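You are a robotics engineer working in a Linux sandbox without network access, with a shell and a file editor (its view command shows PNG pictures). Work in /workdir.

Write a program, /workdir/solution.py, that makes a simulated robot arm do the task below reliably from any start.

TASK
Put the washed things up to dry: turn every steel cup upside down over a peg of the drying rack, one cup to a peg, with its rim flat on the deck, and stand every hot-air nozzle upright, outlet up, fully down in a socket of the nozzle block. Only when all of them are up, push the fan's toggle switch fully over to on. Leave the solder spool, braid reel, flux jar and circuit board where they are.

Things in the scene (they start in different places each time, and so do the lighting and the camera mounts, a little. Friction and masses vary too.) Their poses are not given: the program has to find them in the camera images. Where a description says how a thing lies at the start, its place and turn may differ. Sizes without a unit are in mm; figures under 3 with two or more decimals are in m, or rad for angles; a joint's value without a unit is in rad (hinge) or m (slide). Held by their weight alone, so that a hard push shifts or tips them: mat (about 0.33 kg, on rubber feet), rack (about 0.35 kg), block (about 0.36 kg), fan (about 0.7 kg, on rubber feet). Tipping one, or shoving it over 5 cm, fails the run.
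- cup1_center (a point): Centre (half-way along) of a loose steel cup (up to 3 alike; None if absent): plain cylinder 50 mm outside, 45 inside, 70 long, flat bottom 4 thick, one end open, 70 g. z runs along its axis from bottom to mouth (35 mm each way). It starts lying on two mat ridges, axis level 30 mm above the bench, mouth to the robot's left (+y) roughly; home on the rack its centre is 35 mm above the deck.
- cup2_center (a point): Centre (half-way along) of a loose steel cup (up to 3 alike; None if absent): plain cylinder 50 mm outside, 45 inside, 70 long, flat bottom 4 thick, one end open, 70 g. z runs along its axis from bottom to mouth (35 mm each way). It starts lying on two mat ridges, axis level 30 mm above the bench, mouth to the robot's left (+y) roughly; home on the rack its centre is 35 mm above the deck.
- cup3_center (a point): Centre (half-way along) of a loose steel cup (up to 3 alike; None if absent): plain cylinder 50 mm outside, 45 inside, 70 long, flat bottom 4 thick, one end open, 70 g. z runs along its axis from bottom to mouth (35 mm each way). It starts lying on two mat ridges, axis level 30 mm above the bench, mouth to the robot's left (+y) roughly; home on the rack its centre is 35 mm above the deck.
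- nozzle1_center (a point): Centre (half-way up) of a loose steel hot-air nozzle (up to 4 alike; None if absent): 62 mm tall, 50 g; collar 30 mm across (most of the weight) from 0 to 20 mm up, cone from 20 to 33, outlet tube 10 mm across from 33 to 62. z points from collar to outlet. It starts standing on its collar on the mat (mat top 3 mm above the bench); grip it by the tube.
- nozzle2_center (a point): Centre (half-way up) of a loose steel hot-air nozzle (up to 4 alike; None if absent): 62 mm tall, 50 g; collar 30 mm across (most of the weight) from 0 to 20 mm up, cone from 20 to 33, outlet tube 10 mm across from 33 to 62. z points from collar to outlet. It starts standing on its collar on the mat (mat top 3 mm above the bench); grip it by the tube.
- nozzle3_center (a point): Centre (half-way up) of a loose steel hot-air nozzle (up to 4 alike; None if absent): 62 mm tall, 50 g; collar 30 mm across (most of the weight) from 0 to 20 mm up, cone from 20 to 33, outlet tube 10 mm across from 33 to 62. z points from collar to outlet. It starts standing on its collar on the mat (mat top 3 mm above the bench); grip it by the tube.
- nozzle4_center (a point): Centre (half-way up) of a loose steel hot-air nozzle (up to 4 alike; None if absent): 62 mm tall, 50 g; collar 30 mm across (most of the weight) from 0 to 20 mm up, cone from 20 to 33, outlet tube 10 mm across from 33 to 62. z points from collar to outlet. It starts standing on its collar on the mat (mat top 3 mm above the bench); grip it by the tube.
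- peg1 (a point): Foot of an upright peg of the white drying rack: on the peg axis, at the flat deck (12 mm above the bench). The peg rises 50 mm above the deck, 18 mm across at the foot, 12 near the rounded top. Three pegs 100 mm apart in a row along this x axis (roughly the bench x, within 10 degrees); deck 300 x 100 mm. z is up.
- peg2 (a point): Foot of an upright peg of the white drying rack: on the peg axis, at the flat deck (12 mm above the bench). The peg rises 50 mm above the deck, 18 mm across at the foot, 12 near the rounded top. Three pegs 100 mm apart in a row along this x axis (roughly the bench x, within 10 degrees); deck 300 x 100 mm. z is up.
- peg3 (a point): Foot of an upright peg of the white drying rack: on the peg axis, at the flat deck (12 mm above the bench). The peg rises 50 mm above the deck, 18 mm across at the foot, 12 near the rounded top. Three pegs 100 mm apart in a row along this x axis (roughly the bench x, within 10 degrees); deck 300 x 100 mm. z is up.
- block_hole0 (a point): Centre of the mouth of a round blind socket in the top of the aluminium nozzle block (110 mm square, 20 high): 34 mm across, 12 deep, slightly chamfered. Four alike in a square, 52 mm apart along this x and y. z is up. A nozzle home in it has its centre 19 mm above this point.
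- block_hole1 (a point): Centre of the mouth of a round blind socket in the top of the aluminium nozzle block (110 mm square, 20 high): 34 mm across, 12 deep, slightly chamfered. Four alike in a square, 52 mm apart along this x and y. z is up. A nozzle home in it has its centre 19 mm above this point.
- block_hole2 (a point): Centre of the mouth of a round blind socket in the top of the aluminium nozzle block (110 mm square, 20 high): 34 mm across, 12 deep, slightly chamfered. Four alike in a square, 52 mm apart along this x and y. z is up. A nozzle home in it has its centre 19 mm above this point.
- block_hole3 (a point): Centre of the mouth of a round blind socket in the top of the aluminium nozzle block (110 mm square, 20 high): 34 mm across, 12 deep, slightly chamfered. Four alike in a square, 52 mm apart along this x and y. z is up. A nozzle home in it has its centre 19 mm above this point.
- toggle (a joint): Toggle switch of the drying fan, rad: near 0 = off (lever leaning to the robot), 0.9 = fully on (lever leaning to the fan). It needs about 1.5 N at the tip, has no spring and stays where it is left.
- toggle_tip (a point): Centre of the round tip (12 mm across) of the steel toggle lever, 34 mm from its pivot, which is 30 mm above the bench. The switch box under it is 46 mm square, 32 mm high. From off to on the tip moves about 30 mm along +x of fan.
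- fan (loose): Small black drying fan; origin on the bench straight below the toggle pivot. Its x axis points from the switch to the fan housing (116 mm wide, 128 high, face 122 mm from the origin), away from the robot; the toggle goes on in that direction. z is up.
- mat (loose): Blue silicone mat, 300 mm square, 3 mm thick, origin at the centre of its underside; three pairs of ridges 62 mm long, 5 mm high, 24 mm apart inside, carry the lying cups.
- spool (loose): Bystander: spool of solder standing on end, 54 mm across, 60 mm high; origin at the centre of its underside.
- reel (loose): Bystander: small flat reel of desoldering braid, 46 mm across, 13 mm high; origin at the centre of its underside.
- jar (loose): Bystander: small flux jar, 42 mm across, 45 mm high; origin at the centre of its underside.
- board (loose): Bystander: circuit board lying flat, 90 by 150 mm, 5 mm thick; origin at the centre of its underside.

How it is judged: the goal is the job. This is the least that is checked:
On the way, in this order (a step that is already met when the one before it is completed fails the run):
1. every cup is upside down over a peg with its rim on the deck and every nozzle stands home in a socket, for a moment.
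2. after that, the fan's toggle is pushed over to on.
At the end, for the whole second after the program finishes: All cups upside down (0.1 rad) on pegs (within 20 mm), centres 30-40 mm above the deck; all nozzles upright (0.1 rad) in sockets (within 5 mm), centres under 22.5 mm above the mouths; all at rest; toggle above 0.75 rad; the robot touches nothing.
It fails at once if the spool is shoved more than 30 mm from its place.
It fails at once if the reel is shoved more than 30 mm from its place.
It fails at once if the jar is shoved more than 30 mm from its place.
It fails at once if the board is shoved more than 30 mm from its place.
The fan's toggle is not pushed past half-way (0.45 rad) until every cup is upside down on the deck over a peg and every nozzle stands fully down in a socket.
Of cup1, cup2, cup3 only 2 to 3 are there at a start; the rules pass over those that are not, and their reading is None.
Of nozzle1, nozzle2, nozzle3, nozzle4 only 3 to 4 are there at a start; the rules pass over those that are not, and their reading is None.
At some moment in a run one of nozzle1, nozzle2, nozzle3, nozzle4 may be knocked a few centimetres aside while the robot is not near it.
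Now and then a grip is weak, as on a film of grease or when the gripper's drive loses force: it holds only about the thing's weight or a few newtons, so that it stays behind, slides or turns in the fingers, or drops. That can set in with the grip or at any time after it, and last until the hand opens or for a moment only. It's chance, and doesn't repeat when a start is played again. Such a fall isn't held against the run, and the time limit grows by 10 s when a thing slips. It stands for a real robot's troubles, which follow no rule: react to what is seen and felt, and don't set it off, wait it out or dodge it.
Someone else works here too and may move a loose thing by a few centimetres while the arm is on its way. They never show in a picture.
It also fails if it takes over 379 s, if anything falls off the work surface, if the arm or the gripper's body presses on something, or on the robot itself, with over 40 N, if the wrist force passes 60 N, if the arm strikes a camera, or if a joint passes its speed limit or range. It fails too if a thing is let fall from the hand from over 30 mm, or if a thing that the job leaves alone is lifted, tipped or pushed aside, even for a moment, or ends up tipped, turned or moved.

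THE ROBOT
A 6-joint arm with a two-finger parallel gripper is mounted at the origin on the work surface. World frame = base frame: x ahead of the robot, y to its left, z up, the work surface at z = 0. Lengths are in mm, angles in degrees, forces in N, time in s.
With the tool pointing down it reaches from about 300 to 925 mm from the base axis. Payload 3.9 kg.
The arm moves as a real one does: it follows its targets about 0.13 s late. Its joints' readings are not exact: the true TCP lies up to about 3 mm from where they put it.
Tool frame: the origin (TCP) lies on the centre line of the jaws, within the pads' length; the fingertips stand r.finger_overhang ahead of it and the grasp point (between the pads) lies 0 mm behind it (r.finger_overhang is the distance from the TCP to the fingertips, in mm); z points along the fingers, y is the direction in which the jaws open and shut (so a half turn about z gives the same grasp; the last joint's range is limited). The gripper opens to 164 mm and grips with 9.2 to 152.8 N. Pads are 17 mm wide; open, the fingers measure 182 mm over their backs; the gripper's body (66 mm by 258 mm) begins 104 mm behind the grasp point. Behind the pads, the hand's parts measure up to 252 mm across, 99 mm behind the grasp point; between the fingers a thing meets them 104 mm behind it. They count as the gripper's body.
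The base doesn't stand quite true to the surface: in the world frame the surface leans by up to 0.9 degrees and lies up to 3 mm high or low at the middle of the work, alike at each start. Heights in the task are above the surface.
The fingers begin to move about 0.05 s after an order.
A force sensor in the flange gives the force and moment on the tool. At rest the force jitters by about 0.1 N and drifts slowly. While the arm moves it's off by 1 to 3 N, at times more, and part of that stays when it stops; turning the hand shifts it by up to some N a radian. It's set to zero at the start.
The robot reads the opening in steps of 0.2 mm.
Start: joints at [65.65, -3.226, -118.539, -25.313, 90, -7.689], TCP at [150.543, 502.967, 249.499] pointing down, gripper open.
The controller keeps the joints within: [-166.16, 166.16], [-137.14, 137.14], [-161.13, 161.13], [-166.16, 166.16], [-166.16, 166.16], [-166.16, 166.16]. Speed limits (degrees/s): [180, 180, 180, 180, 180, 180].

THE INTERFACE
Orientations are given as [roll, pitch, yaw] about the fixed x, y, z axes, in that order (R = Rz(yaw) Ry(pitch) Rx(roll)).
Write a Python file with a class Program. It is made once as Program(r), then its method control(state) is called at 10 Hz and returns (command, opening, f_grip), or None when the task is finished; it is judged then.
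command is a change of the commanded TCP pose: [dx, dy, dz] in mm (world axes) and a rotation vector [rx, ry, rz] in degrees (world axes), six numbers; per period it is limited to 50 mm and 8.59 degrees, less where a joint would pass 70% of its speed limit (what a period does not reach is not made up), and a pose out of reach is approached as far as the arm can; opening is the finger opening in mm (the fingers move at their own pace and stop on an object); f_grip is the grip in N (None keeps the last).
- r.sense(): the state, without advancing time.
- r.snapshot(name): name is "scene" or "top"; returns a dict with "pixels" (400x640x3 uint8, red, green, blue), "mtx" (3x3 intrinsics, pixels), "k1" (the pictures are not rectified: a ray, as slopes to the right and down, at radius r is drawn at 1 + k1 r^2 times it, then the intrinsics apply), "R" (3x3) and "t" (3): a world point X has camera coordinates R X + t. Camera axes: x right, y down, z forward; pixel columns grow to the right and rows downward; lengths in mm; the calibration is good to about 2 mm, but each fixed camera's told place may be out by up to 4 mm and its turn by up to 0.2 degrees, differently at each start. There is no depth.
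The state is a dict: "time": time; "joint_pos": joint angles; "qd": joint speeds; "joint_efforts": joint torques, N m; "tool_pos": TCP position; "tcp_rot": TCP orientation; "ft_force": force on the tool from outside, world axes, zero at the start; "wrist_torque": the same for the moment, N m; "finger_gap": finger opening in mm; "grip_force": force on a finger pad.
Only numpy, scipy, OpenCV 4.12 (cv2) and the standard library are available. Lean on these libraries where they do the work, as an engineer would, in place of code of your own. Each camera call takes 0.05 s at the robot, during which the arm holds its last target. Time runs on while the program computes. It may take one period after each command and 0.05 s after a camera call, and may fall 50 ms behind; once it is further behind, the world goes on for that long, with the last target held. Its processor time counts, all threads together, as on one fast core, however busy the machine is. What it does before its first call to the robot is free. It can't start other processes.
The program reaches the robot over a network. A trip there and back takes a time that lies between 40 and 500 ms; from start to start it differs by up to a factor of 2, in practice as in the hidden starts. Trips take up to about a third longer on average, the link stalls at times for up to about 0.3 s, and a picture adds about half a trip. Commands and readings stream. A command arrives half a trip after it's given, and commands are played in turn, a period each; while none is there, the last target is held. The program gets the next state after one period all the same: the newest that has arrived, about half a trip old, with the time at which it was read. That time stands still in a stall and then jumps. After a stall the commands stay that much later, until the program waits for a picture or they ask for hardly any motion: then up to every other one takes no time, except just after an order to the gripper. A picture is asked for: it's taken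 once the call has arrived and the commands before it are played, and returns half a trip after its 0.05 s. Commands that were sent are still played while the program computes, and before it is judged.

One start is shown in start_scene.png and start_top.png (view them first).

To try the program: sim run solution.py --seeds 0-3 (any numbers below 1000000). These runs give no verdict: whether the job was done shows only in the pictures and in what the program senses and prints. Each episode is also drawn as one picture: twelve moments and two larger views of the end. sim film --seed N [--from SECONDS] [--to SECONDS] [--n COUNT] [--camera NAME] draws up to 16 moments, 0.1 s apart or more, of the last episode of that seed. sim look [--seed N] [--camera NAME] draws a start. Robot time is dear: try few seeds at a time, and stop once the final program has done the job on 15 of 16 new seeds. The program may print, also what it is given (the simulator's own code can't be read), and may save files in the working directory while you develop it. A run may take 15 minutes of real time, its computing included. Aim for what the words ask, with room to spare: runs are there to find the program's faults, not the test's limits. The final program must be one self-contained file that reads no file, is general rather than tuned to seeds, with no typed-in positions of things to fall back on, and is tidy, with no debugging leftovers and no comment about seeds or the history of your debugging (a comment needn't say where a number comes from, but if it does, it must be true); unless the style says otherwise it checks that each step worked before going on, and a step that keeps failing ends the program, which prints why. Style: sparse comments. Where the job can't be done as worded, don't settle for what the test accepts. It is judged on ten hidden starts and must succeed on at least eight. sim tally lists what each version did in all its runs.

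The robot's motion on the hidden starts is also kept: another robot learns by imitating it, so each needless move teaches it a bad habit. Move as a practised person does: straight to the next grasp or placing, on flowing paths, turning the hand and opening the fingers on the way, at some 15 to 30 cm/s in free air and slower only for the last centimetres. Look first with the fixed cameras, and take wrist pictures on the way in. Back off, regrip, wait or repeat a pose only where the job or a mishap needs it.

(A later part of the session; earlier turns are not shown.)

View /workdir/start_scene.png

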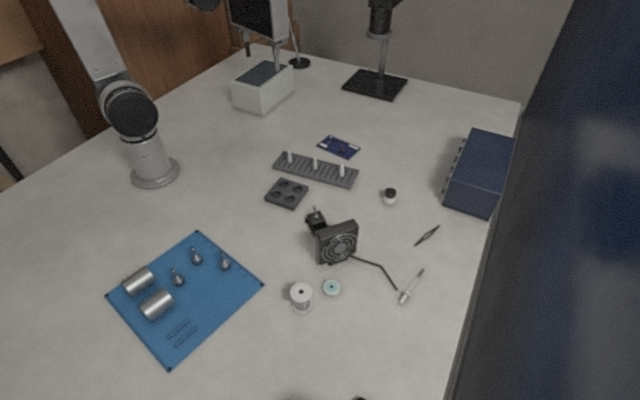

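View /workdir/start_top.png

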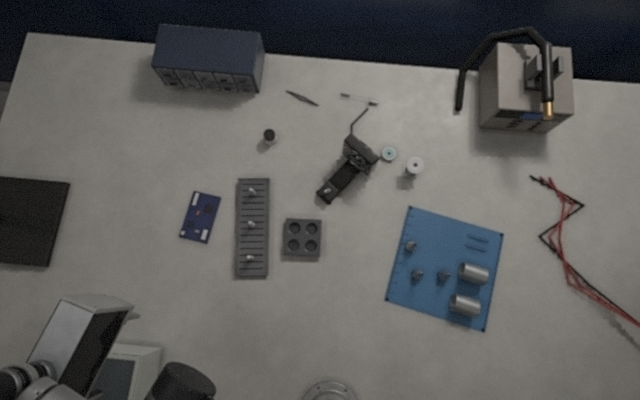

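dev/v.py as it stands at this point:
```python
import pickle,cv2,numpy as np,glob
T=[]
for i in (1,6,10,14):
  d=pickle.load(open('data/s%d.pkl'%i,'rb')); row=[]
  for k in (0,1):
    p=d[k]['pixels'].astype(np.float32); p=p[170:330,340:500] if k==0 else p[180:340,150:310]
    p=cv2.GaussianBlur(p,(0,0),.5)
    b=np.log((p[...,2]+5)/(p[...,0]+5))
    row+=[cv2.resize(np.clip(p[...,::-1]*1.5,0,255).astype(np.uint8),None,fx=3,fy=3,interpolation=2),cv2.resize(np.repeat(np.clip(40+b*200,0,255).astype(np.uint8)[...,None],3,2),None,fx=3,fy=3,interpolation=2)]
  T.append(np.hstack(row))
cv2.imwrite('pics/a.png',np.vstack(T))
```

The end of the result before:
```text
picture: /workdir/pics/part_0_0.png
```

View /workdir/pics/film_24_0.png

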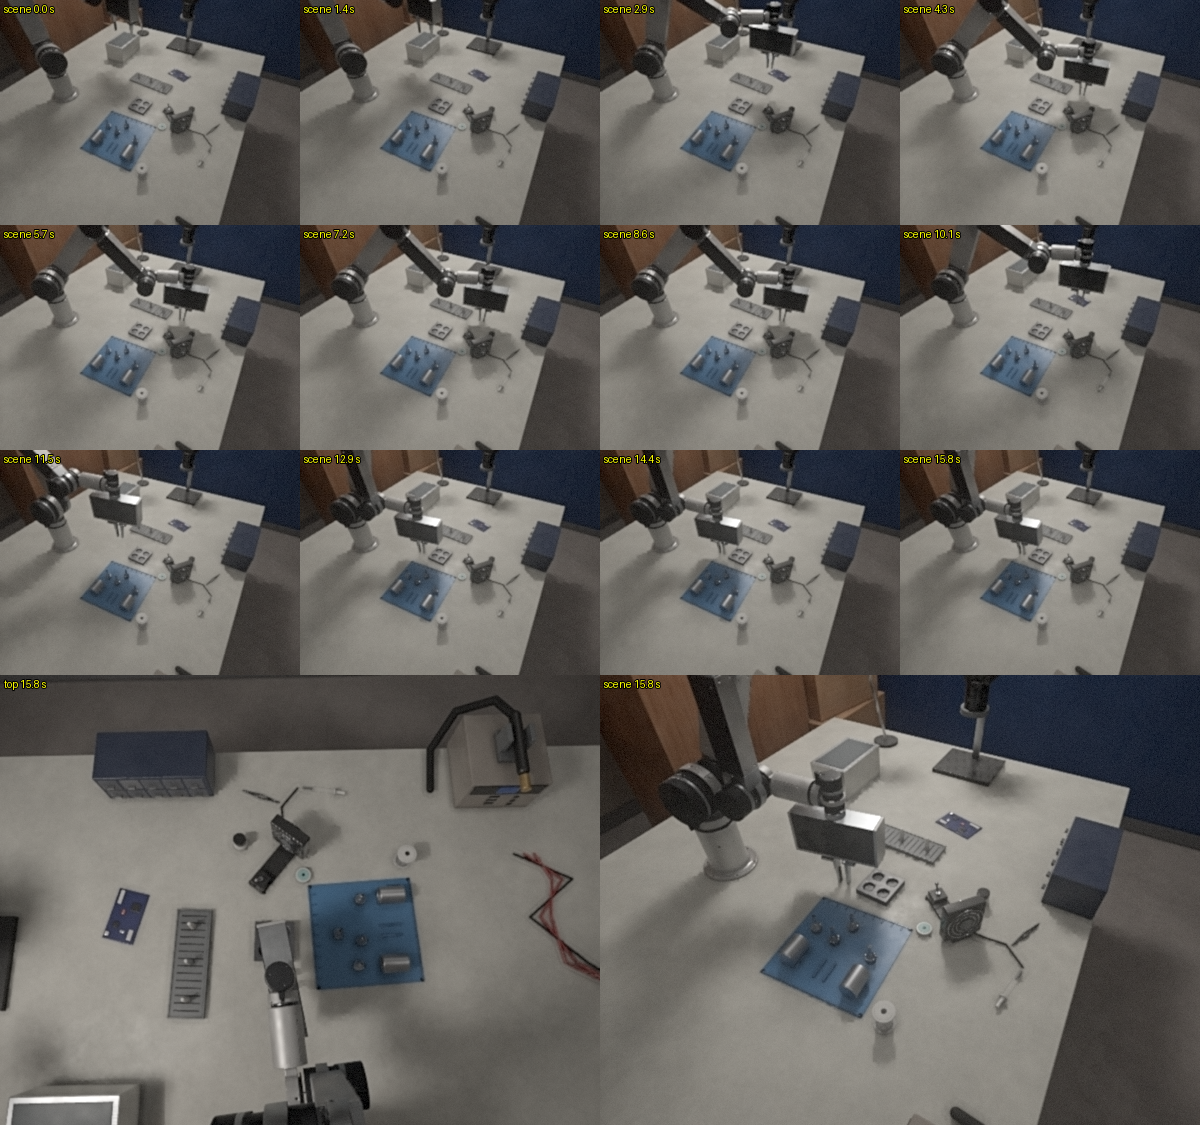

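```bash
cd /workdir; cat > dev/v.py <<'E'
import pickle,cv2,numpy as np,glob
from scipy.spatial.transform import Rotation as Ro
log,pics=pickle.load(open('data/e_0.pkl','rb'))
def proj(c,X):
    P=X@c['R'].T+c['t']; u=P[...,:2]/P[...,2:]; u=u*(1+c['k1']*(u*u).sum(-1,keepdims=True)); return u@c['mtx'][:2,:2].T+c['mtx'][:2,2]
T=[]
for i,k,face in [(1,1,'x'),(2,1,'x'),(6,1,'x'),(3,1,'x'),(3,0,'x'),(7,0,'x'),(2,0,'z'),(6,0,'z')]:
    c=pics[i][k]; st=pics[i][2]; R=Ro.from_euler('xyz',st['tcp_rot'],degrees=True).as_matrix(); p=st['tool_pos']
    sg=np.sign((-c['R'].T@c['t']-p)@R[:,0])
    zz,yy=np.meshgrid(np.arange(-280,30,.5),np.arange(-160,160,.5),indexing='ij')
    L=np.stack([yy*0+33*sg,yy,zz],-1) if face=='x' else np.stack([zz+125,yy,zz*0-240],-1)
    u=proj(c,L@R.T+p).astype(np.float32)
    im=cv2.convertScaleAbs(cv2.remap(c['pixels'][:,:,::-1],u[...,0],u[...,1],cv2.INTER_CUBIC),alpha=1.5)
    for y in (-129,129): im[::6,int((y+160)*2)]=(0,0,255)
    for z in ((-240,-104,0,11) if face=='x' else (-125-33,-125+33)): im[int((z+280)*2),::6]=(0,0,255)
    T.append(im)
T.append(im*0)
cv2.imwrite('pics/a.png',np.vstack([np.hstack(T[j:j+3]) for j in (0,3,6)]))
E
python3 dev/v.py
```

View /workdir/pics/a.png

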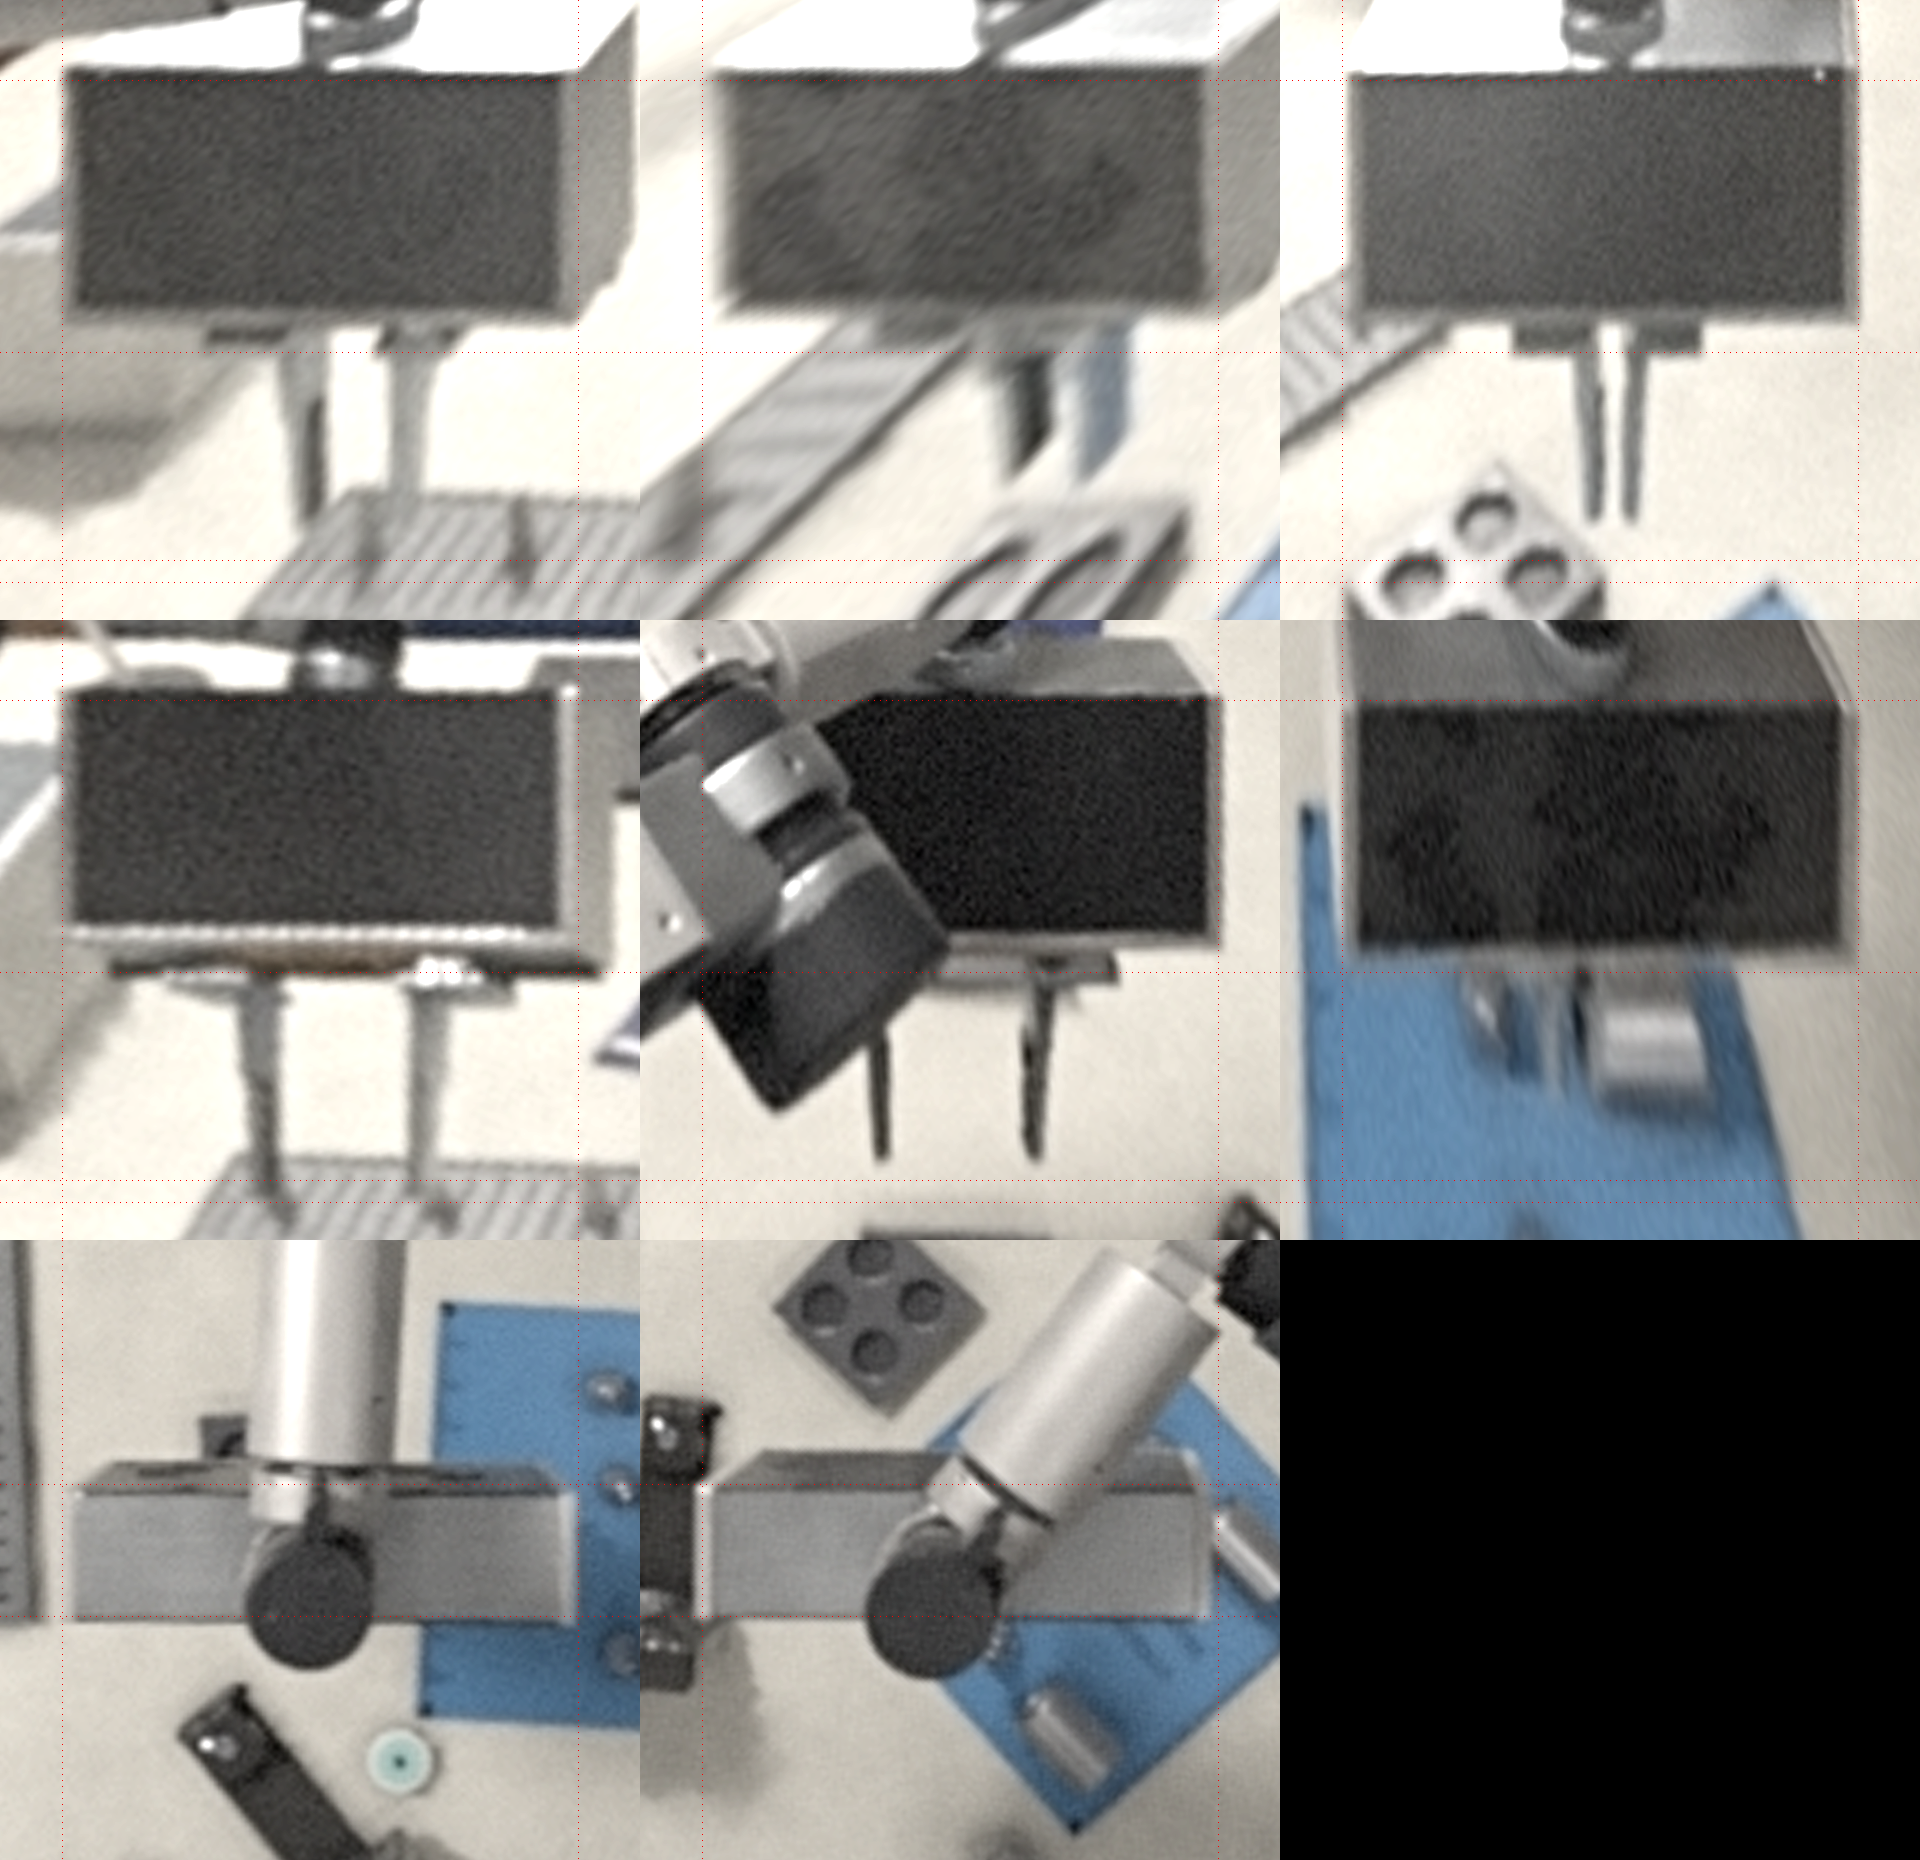

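```bash
cd /workdir; cat > dev/p1.py <<'E'
"""Puts the cups on the rack and the nozzles in the block, then switches the fan on.

Works in the bench frame, in mm and degrees. A hand pose is (x, y, z, yaw, lean): the jaws
always open along a level line. A thing's pose is (x, y, z, heading, pitch) of its own z axis.
"""
from dataclasses import dataclass

import cv2
import numpy as np
from scipy.interpolate import BSpline
from scipy.ndimage import maximum_filter
from scipy.spatial.transform import Rotation

cv2.setNumThreads(1)
UP = np.array([0., 0., 1.])


def vec(*a):
    return np.array(a, float)


def rot(axes, *angles):
    return Rotation.from_euler(axes, angles if len(angles) > 1 else angles[0], degrees=True).as_matrix()


def wrap(a, period=360.):
    return (a + period / 2) % period - period / 2


def azimuth(v):
    return np.degrees(np.arctan2(v[1], v[0]))


def heading(a):
    return vec(np.cos(np.radians(a)), np.sin(np.radians(a)), 0)


def dist(a, b):
    return float(np.hypot(a[0] - b[0], a[1] - b[1]))


def frame(pose):
    (ca, cb), (sa, sb) = np.cos(np.radians(pose[3:5])), np.sin(np.radians(pose[3:5]))
    return np.array([[ca * cb, -sa, ca * sb], [sa * cb, ca, sa * sb], [-sb, 0, cb]])


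def placed(pose, points):
    return np.asarray(points, float) @ frame(pose).T + pose[:3]


def hand_frame(pose):
    return frame(pose) * (1, -1, -1)


# ---------------------------------------------------------------- arm

# The bench in the robot's frame.
BENCH_R, BENCH_T = rot('xy', 0, 0), vec(0, 0, 0)
# Link lengths, fitted to the arm's own joint and pose readings.
SHOULDER, SIDE, UPPER, FORE, WRIST, TOOL = 273.52, 70.23, 422.98, 355.59, 222.64, 294.29
JOINT_RANGE = vec(166.16, 137.14, 161.13, 166.16, 166.16, 166.16)


def joints_for(pose):
    """Joint angles for a hand pose, NaN if out of reach."""
    R = BENCH_R @ hand_frame(pose)
    w = BENCH_R @ pose[:3] + BENCH_T - TOOL * R[:, 2]
    with np.errstate(invalid='ignore'):
        radial = np.sqrt(w[0] ** 2 + w[1] ** 2 - SIDE ** 2)
        q1 = np.arctan2(w[1], w[0]) - np.arctan2(SIDE, radial)
        M = frame(vec(0, 0, 0, -np.degrees(q1), 0)) @ R * (1, -1, -1)
        pitch, roll = np.arctan2(M[0, 2], M[2, 2]), -np.arcsin(M[1, 2])
        a, b = radial - WRIST * np.cos(pitch), w[2] - SHOULDER + WRIST * np.sin(pitch)
        bend = np.arccos((a * a + b * b - UPPER ** 2 - FORE ** 2) / (2 * UPPER * FORE))
        q2 = np.arctan2(a, b) - np.arctan2(FORE * np.sin(bend), UPPER + FORE * np.cos(bend))
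    return np.degrees([q1, q2, -bend, pitch + np.pi / 2 - q2 - bend, roll + np.pi / 2,
                       -np.arctan2(M[1, 0], M[1, 1])])


def arm_links(q):
    """Rough capsules (start, end, radius) round the links."""
    turn = rot('z', q[0])
    shoulder = turn @ vec(0, 0, SHOULDER)
    elbow = shoulder + turn @ rot('y', q[1]) @ vec(0, 0, UPPER)
    fore = elbow + turn @ rot('y', q[1] - q[2]) @ vec(0, 0, FORE)
    last = turn @ rot('y', q[1] - q[2] + q[3] - 90)
    side = turn[:, 1]
    wrist = fore + SIDE * side + WRIST * last[:, 0]
    axis = last @ rot('x', q[4] - 90)[:, 2]
    return [(vec(0, 0, 0), shoulder, 90), (shoulder, elbow, 110), (elbow, fore, 75),
            (elbow - 110 * side, elbow + 110 * side, 75), (fore - 50 * side, fore + 90 * side, 62),
            (fore + SIDE * side, wrist, 45), (wrist - 45 * axis, wrist + 45 * axis, 42)]


# ---------------------------------------------------------------- shapes

def box(xs, ys, zs):
    return np.array([(x, y, z) for x in xs for y in ys for z in zs], float)


def turned(*rings, at=(0, 0)):
    a = np.linspace(0, 2 * np.pi, 24, endpoint=False)
    return np.vstack([np.c_[at[0] + r * np.cos(a), at[1] + r * np.sin(a), np.full(24, z)] for z, r in rings])


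def rectangle(xs, ys, z):
    return box(xs, ys, [z])[[0, 2, 3, 1]]


@dataclass
class Shape:
    solids: list            # convex pieces, whose joint silhouette is an edge
    lines: list = ()        # closed lines on top faces that are edges too
    spacing: float = 1.2    # pixels between edge samples


PEGS = [vec(x, 0, 12) for x in (-100, 0, 100)]
SOCKETS = [vec(x, y, 20) for x in (-26, 26) for y in (-26, 26)]
CUP = Shape([turned((-35, 25), (35, 25))])
NOZZLE = Shape([turned((-31, 15), (-11, 15), (2, 5)), turned((2, 5), (31, 5))], spacing=.8)
MAT = Shape([box((-150, 150), (-150, 150), (1, 3))], spacing=3)
RACK = Shape([box((-150, 150), (-50, 50), (4, 12))], spacing=2)
BLOCK = Shape([box((-55, 55), (-55, 55), (0, 20))],
              [rectangle((-55, 55), (-55, 55), 20)] + [turned((20, 17.5), at=s) for s in SOCKETS])
FAN = Shape([box((-30, 130), (-28, 28), (2, 8)), box((-23, 23), (-23, 23), (8, 32)),
             box((122, 152), (-58, 58), (10, 128))], spacing=1.5)
HAND_BODY = box((-34, 34), (-130, 130), (-246, -104))
PANEL = vec(31, 121.5, -243, -125)      # the dark side panels of the hand: half-widths and ends


def fingers(gap):
    return [np.vstack([box((-9, 9), (s * gap / 2, s * (gap / 2 + 8)), [11]),
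                       box((-11, 11), (s * gap / 2, s * (gap / 2 + 14)), [-104])]) for s in (-1, 1)]


# ---------------------------------------------------------------- seeing

class Camera:
    def __init__(self, shot):
        self.K, self.k1 = shot['mtx'], shot['k1']
        self.told_R = shot['R'] @ BENCH_R
        self.told_at = BENCH_R.T @ (-shot['R'].T @ shot['t'] - BENCH_T)
        self.correct(np.zeros(6))

    def correct(self, error):
        self.R = self.told_R @ Rotation.from_rotvec(error[3:]).as_matrix()
        self.at = self.told_at - error[:3]

    def project(self, X):
        P = (np.asarray(X) - self.at) @ self.R.T
        u = P[..., :2] / np.maximum(P[..., 2:], 50)
        u = u * (1 + self.k1 * np.minimum((u * u).sum(-1, keepdims=True), 2))
        return u * np.diag(self.K)[:2] + self.K[:2, 2]

    def jacobian(self, X):
        return (self.project(X + np.eye(3)) - self.project(X)).T

    def error_jacobian(self, X):
        return self.jacobian(X) @ np.c_[np.eye(3), np.cross(np.eye(3), X - self.at).T]

    def ground(self, pixel, z):
        u = cv2.undistortPoints(np.reshape(pixel, (1, 1, 2)).astype(float), self.K, vec(self.k1, 0, 0, 0))
        ray = self.R.T @ np.append(u, 1)
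        return self.at + ray * (z - self.at[2]) / ray[2]

    def hull(self, points):
        return cv2.convexHull(self.project(points).astype(np.float32))[:, 0]

    def mask(self, solids, grow=0):
        m = np.zeros((400, 640), np.uint8)
        for s in solids:
            cv2.fillConvexPoly(m, np.int32(self.hull(s) * 16), 1, shift=4)
        return cv2.dilate(m, np.ones((2 * grow + 1,) * 2, np.uint8)) if grow else m

    def robot_mask(self, q, hand=None, gap=0):
        m = self.mask([] if hand is None else [s @ hand[0].T + hand[1] for s in [HAND_BODY] + fingers(gap)], 1)
        for a, b, radius in arm_links(q):
            ends = (np.linspace(a, b, 5) - BENCH_T) @ BENCH_R
            u, width = np.int32(self.project(ends)), 2 * radius * self.K[0, 0] / ((ends - self.at) @ self.R[2])
            for i in range(4):
                cv2.line(m, u[i], u[i + 1], 1, int(np.clip(width[i:i + 2].max(), 1, 300)))
        return m


def sample(image, u):
    u = np.asarray(u, np.float32)
    return cv2.remap(image, u if u.ndim == 3 else u[None], None, cv2.INTER_LINEAR)


class View:
    """One picture, as brightness, blueness and their gradients, and what the robot hides in it."""

    def __init__(self, camera, pixels, hidden):
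        self.camera, self.hidden = camera, hidden
        rgb = pixels.astype(np.float32)
        rgb /= np.median(rgb[120:330:4, 180:460:4], axis=(0, 1))
        self.grey = cv2.GaussianBlur(cv2.cvtColor(rgb, cv2.COLOR_RGB2GRAY), (0, 0), .6)
        self.blue = cv2.GaussianBlur(rgb[..., 2] - rgb[..., 0], (0, 0), .6)
        self.slopes = cv2.merge([cv2.Scharr(c, -1, dx, 1 - dx, scale=k / 32)
                                 for c, k in ((self.grey, 1), (self.blue, 1.3)) for dx in (1, 0)])

    def blueness(self):
        return self.blue / (cv2.GaussianBlur(self.grey, (0, 0), 1.3) + .05)


def trace(camera, loop, spacing):
    """Evenly spaced pixels along a closed 3D line, and its normals there."""
    u = camera.project(np.vstack([loop, loop[:1]]))
    step = np.diff(u, axis=0)
    s = np.r_[0, np.cumsum(np.hypot(*step.T) + 1e-9)]
    at = (np.arange(n := max(int(s[-1] / spacing), 6)) + .5) * s[-1] / n
    i = np.searchsorted(s, at) - 1
    along = step[i] / np.diff(s)[i, None]
    X = loop[i] + (np.roll(loop, -1, 0)[i] - loop[i]) * ((at - s[i]) / np.diff(s)[i])[:, None]
    return camera.project(X), along[:, ::-1] * (1, -1)


def outline(camera, shape, pose):
    """Pixels and outward normals of the edges that a shape shows."""
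    solids = [placed(pose, s) for s in shape.solids]
    flat = [camera.project(s).astype(np.float32) for s in solids]
    rims = [cv2.convexHull(f, returnPoints=False)[:, 0] for f in flat]
    parts = [trace(camera, placed(pose, line), shape.spacing) for line in shape.lines]
    for i, solid in enumerate(solids):
        u, n = trace(camera, solid[rims[i]], shape.spacing)
        for j in set(range(len(solids))) - {i}:
            out = np.array([cv2.pointPolygonTest(flat[j][rims[j]], p, False) < 0 for p in (u + .3 * n).tolist()], bool)
            u, n = u[out], n[out]
        parts.append((u, n))
    return [np.vstack(p) for p in zip(*parts)]


def unhidden(hidden, u):
    x, y = np.round(u).astype(int).transpose(-1, *range(u.ndim - 1))
    return (x > 0) & (x < 639) & (y > 0) & (y < 399) & (hidden[y.clip(0, 399), x.clip(0, 639)] == 0)


def edge_scores(views, shape, pose, shifts):
    """For each shift of the shape: how well its edges show, 0 to 1, and the share of them in sight."""
    total, seen, count = 0., 0., 0
    for view in views:
        u, n = outline(view.camera, shape, pose)
        u = u + (shifts @ view.camera.jacobian(pose[:3]).T)[:, None]
        g, (nx, ny) = sample(view.slopes, u), n.T.astype(np.float32)
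        across = np.hypot(g[..., 0] * nx + g[..., 1] * ny, g[..., 2] * nx + g[..., 3] * ny)
        along = np.hypot(g[..., 0] * ny - g[..., 1] * nx, g[..., 2] * ny - g[..., 3] * nx)
        e = np.maximum(across - .7 * along, 0)
        ok = unhidden(view.hidden, u)
        total, seen, count = total + (ok * e / (e + .05)).sum(1), seen + ok.sum(1), count + len(n)
    return total / np.maximum(seen, .3 * count), seen / count


def grid(span, step, axes=np.eye(3)[:2]):
    r = np.arange(-round(span / step), round(span / step) + 1) * step
    return np.stack(np.meshgrid(*[r] * len(axes)), -1).reshape(-1, len(axes)) @ axes


@dataclass
class Fit:
    pose: np.ndarray
    score: float
    seen: float


def search(views, shape, pose, shifts, turns=(0,)):
    fits = []
    for turn in turns:
        p = pose + vec(0, 0, 0, turn, 0)
        score, seen = edge_scores(views, shape, p, shifts)
        i = score.argmax()
        fits.append(Fit(p + np.r_[shifts[i], 0, 0], score[i], seen[i]))
    return max(fits, key=lambda f: f.score)


def fit(views, shape, pose, span=6., turn=0., turn_step=2.):
    """Best pose on the same level within span mm and turn degrees."""
    best = search(views, shape, pose, grid(span, 2), np.arange(-turn, turn + .01, turn_step))
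    for step, k in ((.7, .5), (.2, .25)):
        best = search(views, shape, best.pose, grid(3 * step, step), turn_step * k * vec(-1, 0, 1) if turn else (0,))
    return best


def plan_view(camera, image, z, cell):
    """The picture laid on a level plane over the arm's work area, and the cells' places."""
    X = np.stack(np.meshgrid(np.arange(150, 980, cell), np.arange(-700, 620, cell), [z], indexing='ij'), -1)[:, :, 0]
    return sample(image, camera.project(X)), X.astype(float)


def find_dark(view, patches, z, yaws, avoid):
    """Rough pose of a thing darker than the bench; patches are (shade, outline), painted in turn."""
    cell = 5
    bench = cv2.morphologyEx(view.grey, cv2.MORPH_CLOSE, np.ones((61, 61), np.uint8))
    shade = np.where(avoid | view.hidden, 1, view.grey / bench).astype(np.float32)
    plan, X = plan_view(view.camera, shade, z, cell)
    half = int(max(np.hypot(*p[:, :2].T).max() for _, p in patches) / cell) + 1
    best = (-1, None)
    for yaw in yaws:
        template = np.zeros((2 * half + 1,) * 2, np.float32)
        for value, points in patches:
            p = placed(vec(0, 0, 0, yaw, 0), points)[:, 1::-1] / cell + half
            cv2.fillConvexPoly(template, np.int32(p * 16), value, shift=4)
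        used = template > 0
        template[used] -= template[used].mean()
        template /= np.linalg.norm(template)
        w = used.astype(np.float32) / used.sum()
        spread = cv2.filter2D(plan * plan, -1, w) - cv2.filter2D(plan, -1, w) ** 2
        match = cv2.filter2D(plan, -1, template) / np.sqrt((np.maximum(spread, 0) + .003) * used.sum())
        i = np.unravel_index(match.argmax(), match.shape)
        if match[i] > best[0]:
            best = match[i], vec(*X[i][:2], 0, yaw, 0)
    return best


def find_mat(view):
    mask = (view.blueness() > .3).astype(np.uint8)
    plan, X = plan_view(view.camera, cv2.morphologyEx(mask, cv2.MORPH_OPEN, np.ones((3, 3), np.uint8)), 3, 3)
    for contour in cv2.findContours(plan, cv2.RETR_EXTERNAL, cv2.CHAIN_APPROX_SIMPLE)[0]:
        centre, size, angle = cv2.minAreaRect(X[contour[:, 0, 1], contour[:, 0, 0], :2].astype(np.float32))
        if np.abs(np.subtract(size, 300)).max() < 25:
            return vec(*centre, 0, wrap(angle, 90), 0)


def find_fixtures(top):
    """Rough poses of the mat, rack, block and fan from the top picture."""
    found = {'mat': find_mat(top)}
    avoid = cv2.dilate((top.blueness() > .2).astype(np.uint8), np.ones((3, 3), np.uint8))
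    avoid |= top.camera.mask([placed(found['mat'], MAT.solids[0])])
    looks = {
        'rack': (RACK, 12, range(-12, 13, 4), [(1, rectangle((-165, 165), (-65, 65), 0)), (.6, rectangle((-148, 148), (-48, 48), 0))]),
        'block': (BLOCK, 18, range(-40, 50, 10), [(1, rectangle((-70, 70), (-70, 70), 0)), (.5, rectangle((-54, 54), (-54, 54), 0))]
                  + [(.3, turned((0, 15), at=s)) for s in SOCKETS]),
        'fan': (FAN, 15, range(-70, 50, 6), [(1, rectangle((-50, 120), (-55, 55), 0)), (.3, rectangle((-30, 120), (-26, 26), 0)),
                                               (.35, rectangle((125, 175), (-50, 50), 0))])}
    for name, (shape, z, yaws, patches) in looks.items():
        match, found[name] = find_dark(top, patches, z, yaws, avoid)
        print(name, round(match,2), end=' ')
        avoid |= top.camera.mask([placed(found[name], s) for s in shape.solids], 1)
    return found
E
cat > dev/t1.py <<'E'
import sys,pickle,time; sys.path.insert(0,'dev')
from p1 import *
np.set_printoptions(precision=1,suppress=True,linewidth=200)
SH=dict(mat=MAT,rack=RACK,block=BLOCK,fan=FAN)
res=[];T=[]
for i in range(20):
    d=pickle.load(open('data/s%d.pkl'%i,'rb')); t=time.time()
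    V=[View(c:=Camera(s),s['pixels'],c.robot_mask(d[2]['joint_pos'])) for s in d[:2]]
    f=find_fixtures(V[0]); t1=time.time(); r={}
    for n in f:
        a=fit(V[:1],SH[n],f[n],12,6); b=fit(V[1:],SH[n],a.pose,14,2); r[n]=(a,b)
        print(n,a.pose[[0,1,3]],(b.pose-a.pose)[[0,1,3]],'%.2f %.2f'%(a.score,b.score),end='|')
    print('%.2f %.2f'%(t1-t,time.time()-t1)); res.append(r)
    if i in (0,6,10,14,15,17):
      for k in (0,1):
        u0=V[k].camera.project((r['block'][k].pose[:3]+r['fan'][k].pose[:3])/2+vec(40,0,30))-64
        im=cv2.convertScaleAbs(cv2.warpAffine(d[k]['pixels'][:,:,::-1],np.array([[5,0,-5*u0[0]],[0,5,-5*u0[1]]]),(640,640),flags=2),alpha=1.6)
        for n in f:
            for p in outline(V[k].camera,SH[n],r[n][k].pose)[0]: cv2.circle(im,np.int32((p-u0)*5+.5),1,(0,0,255),-1)
        T.append(im)
cv2.imwrite('pics/a.png',np.vstack([np.hstack(T[j:j+4]) for j in (0,4,8)]))
print(joints_for(vec(450.02,-299.89,140.11,90,-45)),joints_for(vec(480.07,220.13,170.14,90,45)))
E
python3 dev/t1.py
```

View /workdir/pics/a.png

```text
rack 0.78 block 0.88 fan 0.89 mat [ 520.8 -116.5    3.2] [-9.8  2.7  0. ] 0.76 0.66|rack [445.9 369.2  -3. ] [-6.2  5.8  0. ] 0.67 0.66|block [497.6 139.7  -1. ] [-7.7  1.1 -1.5] 0.59 0.54|fan [677. 174. -39.] [-8.5  2.7  0.5] 0.71 0.57|0.33 0.15
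rack 0.82 block 0.89 fan 0.91 mat [566.  -98.   35.5] [ 3.1 -6.3  0. ] 0.75 0.69|rack [445.4 289.3   6. ] [ 4.5 -8.  -0.5] 0.67 0.70|block [457.5 138.7  -6. ] [ 3.8 -7.6 -0.5] 0.60 0.63|fan [674.9 183.4 -28.5] [ 1.9 -7.3  1. ] 0.73 0.63|0.32 0.14
rack 0.81 block 0.87 fan 0.9 mat [ 529.1 -108.8   -7. ] [-6.7  2.9  0. ] 0.76 0.75|rack [443.8 375.1  -1. ] [-3.8  3.2 -1. ] 0.64 0.72|block [472.  176.6  -1. ] [-2.3  2.5  1. ] 0.60 0.64|fan [667.  171.4  -9. ] [-6.8  3.1  1. ] 0.71 0.64|0.33 0.14
rack 0.78 block 0.83 fan 0.86 mat [ 587.4 -156.7  -10.4] [-1.8  2.5  0. ] 0.73 0.73|rack [522.1 311.5   2. ] [-1.3  0.   0. ] 0.61 0.71|block [439.9 161.3  -4. ] [ 0.2  0.4 -0.5] 0.52 0.64|fan [613.1  78.5 -20. ] [-1.8  0.5 -1.5] 0.69 0.66|0.29 0.13
rack 0.85 block 0.91 fan 0.9 mat [ 535.8 -313.1   -5.4] [-0.7  2.5  0. ] 0.79 0.74|rack [463.  289.7   6. ] [-2.   3.8  0. ] 0.69 0.70|block [518.2 123.3  -4. ] [-3.1  4.5 -0.5] 0.62 0.54|fan [640.9 104.  -18. ] [-2.6  4.   2. ] 0.72 0.61|0.28 0.14
rack 0.81 block 0.89 fan 0.9 mat [ 529.7 -261.8    9.5] [ 0.2 -0.9  0. ] 0.76 0.74|rack [463.6 218.7  -3. ] [ 2.2 -1.   0.5] 0.67 0.70|block [526.5  79.    2.5] [ 0.  -2.5 -0.5] 0.61 0.65|fan [659.   45.5 -19.5] [-2.2  0.5  0.5] 0.71 0.55|0.30 0.14
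rack 0.84 block 0.89 fan 0.91 mat [ 522.6 -212.9  -17.2] [-0.7  4.4  0. ] 0.74 0.70|rack [482.8 309.1   1. ] [3.1 1.3 0. ] 0.69 0.72|block [456.4 172.9  -2. ] [0.9 1.3 0. ] 0.61 0.60|fan [628.3 -15.7 -11. ] [0.3 2.5 0.5] 0.69 0.65|0.29 0.14
rack 0.85 block 0.85 fan 0.83 mat [ 547.3 -221.9   -9.8] [-2.3  3.6 -0.5] 0.77 0.75|rack [520.4 236.5  -4. ] [ 3.3  2.9 -0.5] 0.66 0.72|block [533.3  48.7  -4.5] [2.4 3.1 0. ] 0.59 0.60|fan [673.6 102.1 -23.5] [-0.2  1.7  0. ] 0.71 0.65|0.29 0.14
rack 0.83 block 0.88 fan 0.89 mat [ 531.  -256.   -18.1] [4.5 0.7 0. ] 0.78 0.75|rack [542.2 329.6  -2.5] [ 6.9 -9.7  1. ] 0.63 0.63|block [509.8 186.7  -6. ] [ 4.9 -4.7 -0.5] 0.59 0.55|fan [642.3  18.9 -20. ] [ 2.7 -1.5  0. ] 0.70 0.65|0.29 0.14
rack 0.76 block 0.86 fan 0.89 mat [ 474.1 -156.     8.3] [-8.   2.8  0. ] 0.75 0.72|rack [507.6 299.   -6. ] [-7.1  4.4  0. ] 0.65 0.69|block [529.1 155.7  -4.5] [-7.1  1.5  0.5] 0.59 0.66|fan [695.6 131.5 -18.5] [-8.4  3.9  0.5] 0.71 0.57|0.29 0.13
rack 0.77 block 0.91 fan 0.91 mat [ 484.9 -236.5    0. ] [2.3 5.3 0. ] 0.74 0.68|rack [559.8 207.2  -5.5] [1.4 4.7 0.5] 0.60 0.59|block [530.9   1.5   1.5] [1.3 3.7 2. ] 0.58 0.59|fan [706.7  61.7 -50. ] [0.7 5.6 0.5] 0.72 0.60|0.30 0.14
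rack 0.84 block 0.89 fan 0.89 mat [ 440.5 -309.3  -41. ] [-0.7  0.2  0. ] 0.78 0.75|rack [461.3 378.7  -4.5] [ 1.3 -3.8 -1. ] 0.66 0.66|block [480.5  45.9  -4. ] [-0.9 -2.7  0. ] 0.58 0.64|fan [617.3 106.8 -19. ] [-1.  -3.1  1. ] 0.72 0.67|0.29 0.14
rack 0.77 block 0.89 fan 0.85 mat [ 447.1 -286.7   -9.3] [ 2.9 -3.1  0. ] 0.74 0.76|rack [505.8 286.3   3. ] [  4.8 -13.5   1. ] 0.56 0.61|block [585.  131.9   1. ] [ 5.6 -6.5  0.5] 0.60 0.53|fan [718.3  68.6 -33. ] [ 1.7 -3.5  0. ] 0.68 0.66|0.30 0.14
rack 0.81 block 0.88 fan 0.9 mat [ 498.7 -276.    -6.6] [-4.7  1.1 -0.5] 0.73 0.75|rack [480.5 210.9  -6. ] [-2.8 -1.1  0. ] 0.62 0.71|block [500.9  30.7   6.5] [-0.9 -1.1  0. ] 0.57 0.64|fan [714.6 -13.3 -22. ] [-6.3  1.2  0.5] 0.69 0.62|0.29 0.13
rack 0.81 block 0.87 fan 0.83 mat [ 415.3 -299.7   12.9] [-1.3  2.   0. ] 0.77 0.75|rack [565.1 254.7  -2. ] [ 8.5 -0.8  0. ] 0.62 0.63|block [498.5 117.3   3.5] [ 0.  -0.5  0. ] 0.55 0.52|fan [613.1  18.3 -20.5] [-2.4  1.1  0. ] 0.66 0.63|0.30 0.13
Traceback (most recent call last):
  File "/workdir/dev/t1.py", line 9, in <module>
    f=find_fixtures(V[0]); t1=time.time(); r={}
  File "/workdir/dev/p1.py", line 327, in find_fixtures
    avoid |= top.camera.mask([placed(found['mat'], MAT.solids[0])])
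                              ~~~~~~^^^^^^^^^^^^^^^^^^^^^^^^^^^^^
  File "/workdir/dev/p1.py", line 48, in placed
    return np.asarray(points, float) @ frame(pose).T + pose[:3]
                                       ~~~~~^^^^^^
  File "/workdir/dev/p1.py", line 43, in frame
    (ca, cb), (sa, sb) = np.cos(np.radians(pose[3:5])), np.sin(np.radians(pose[3:5]))
                                           ~~~~^^^^^
TypeError: 'NoneType' object is not subscriptable
```

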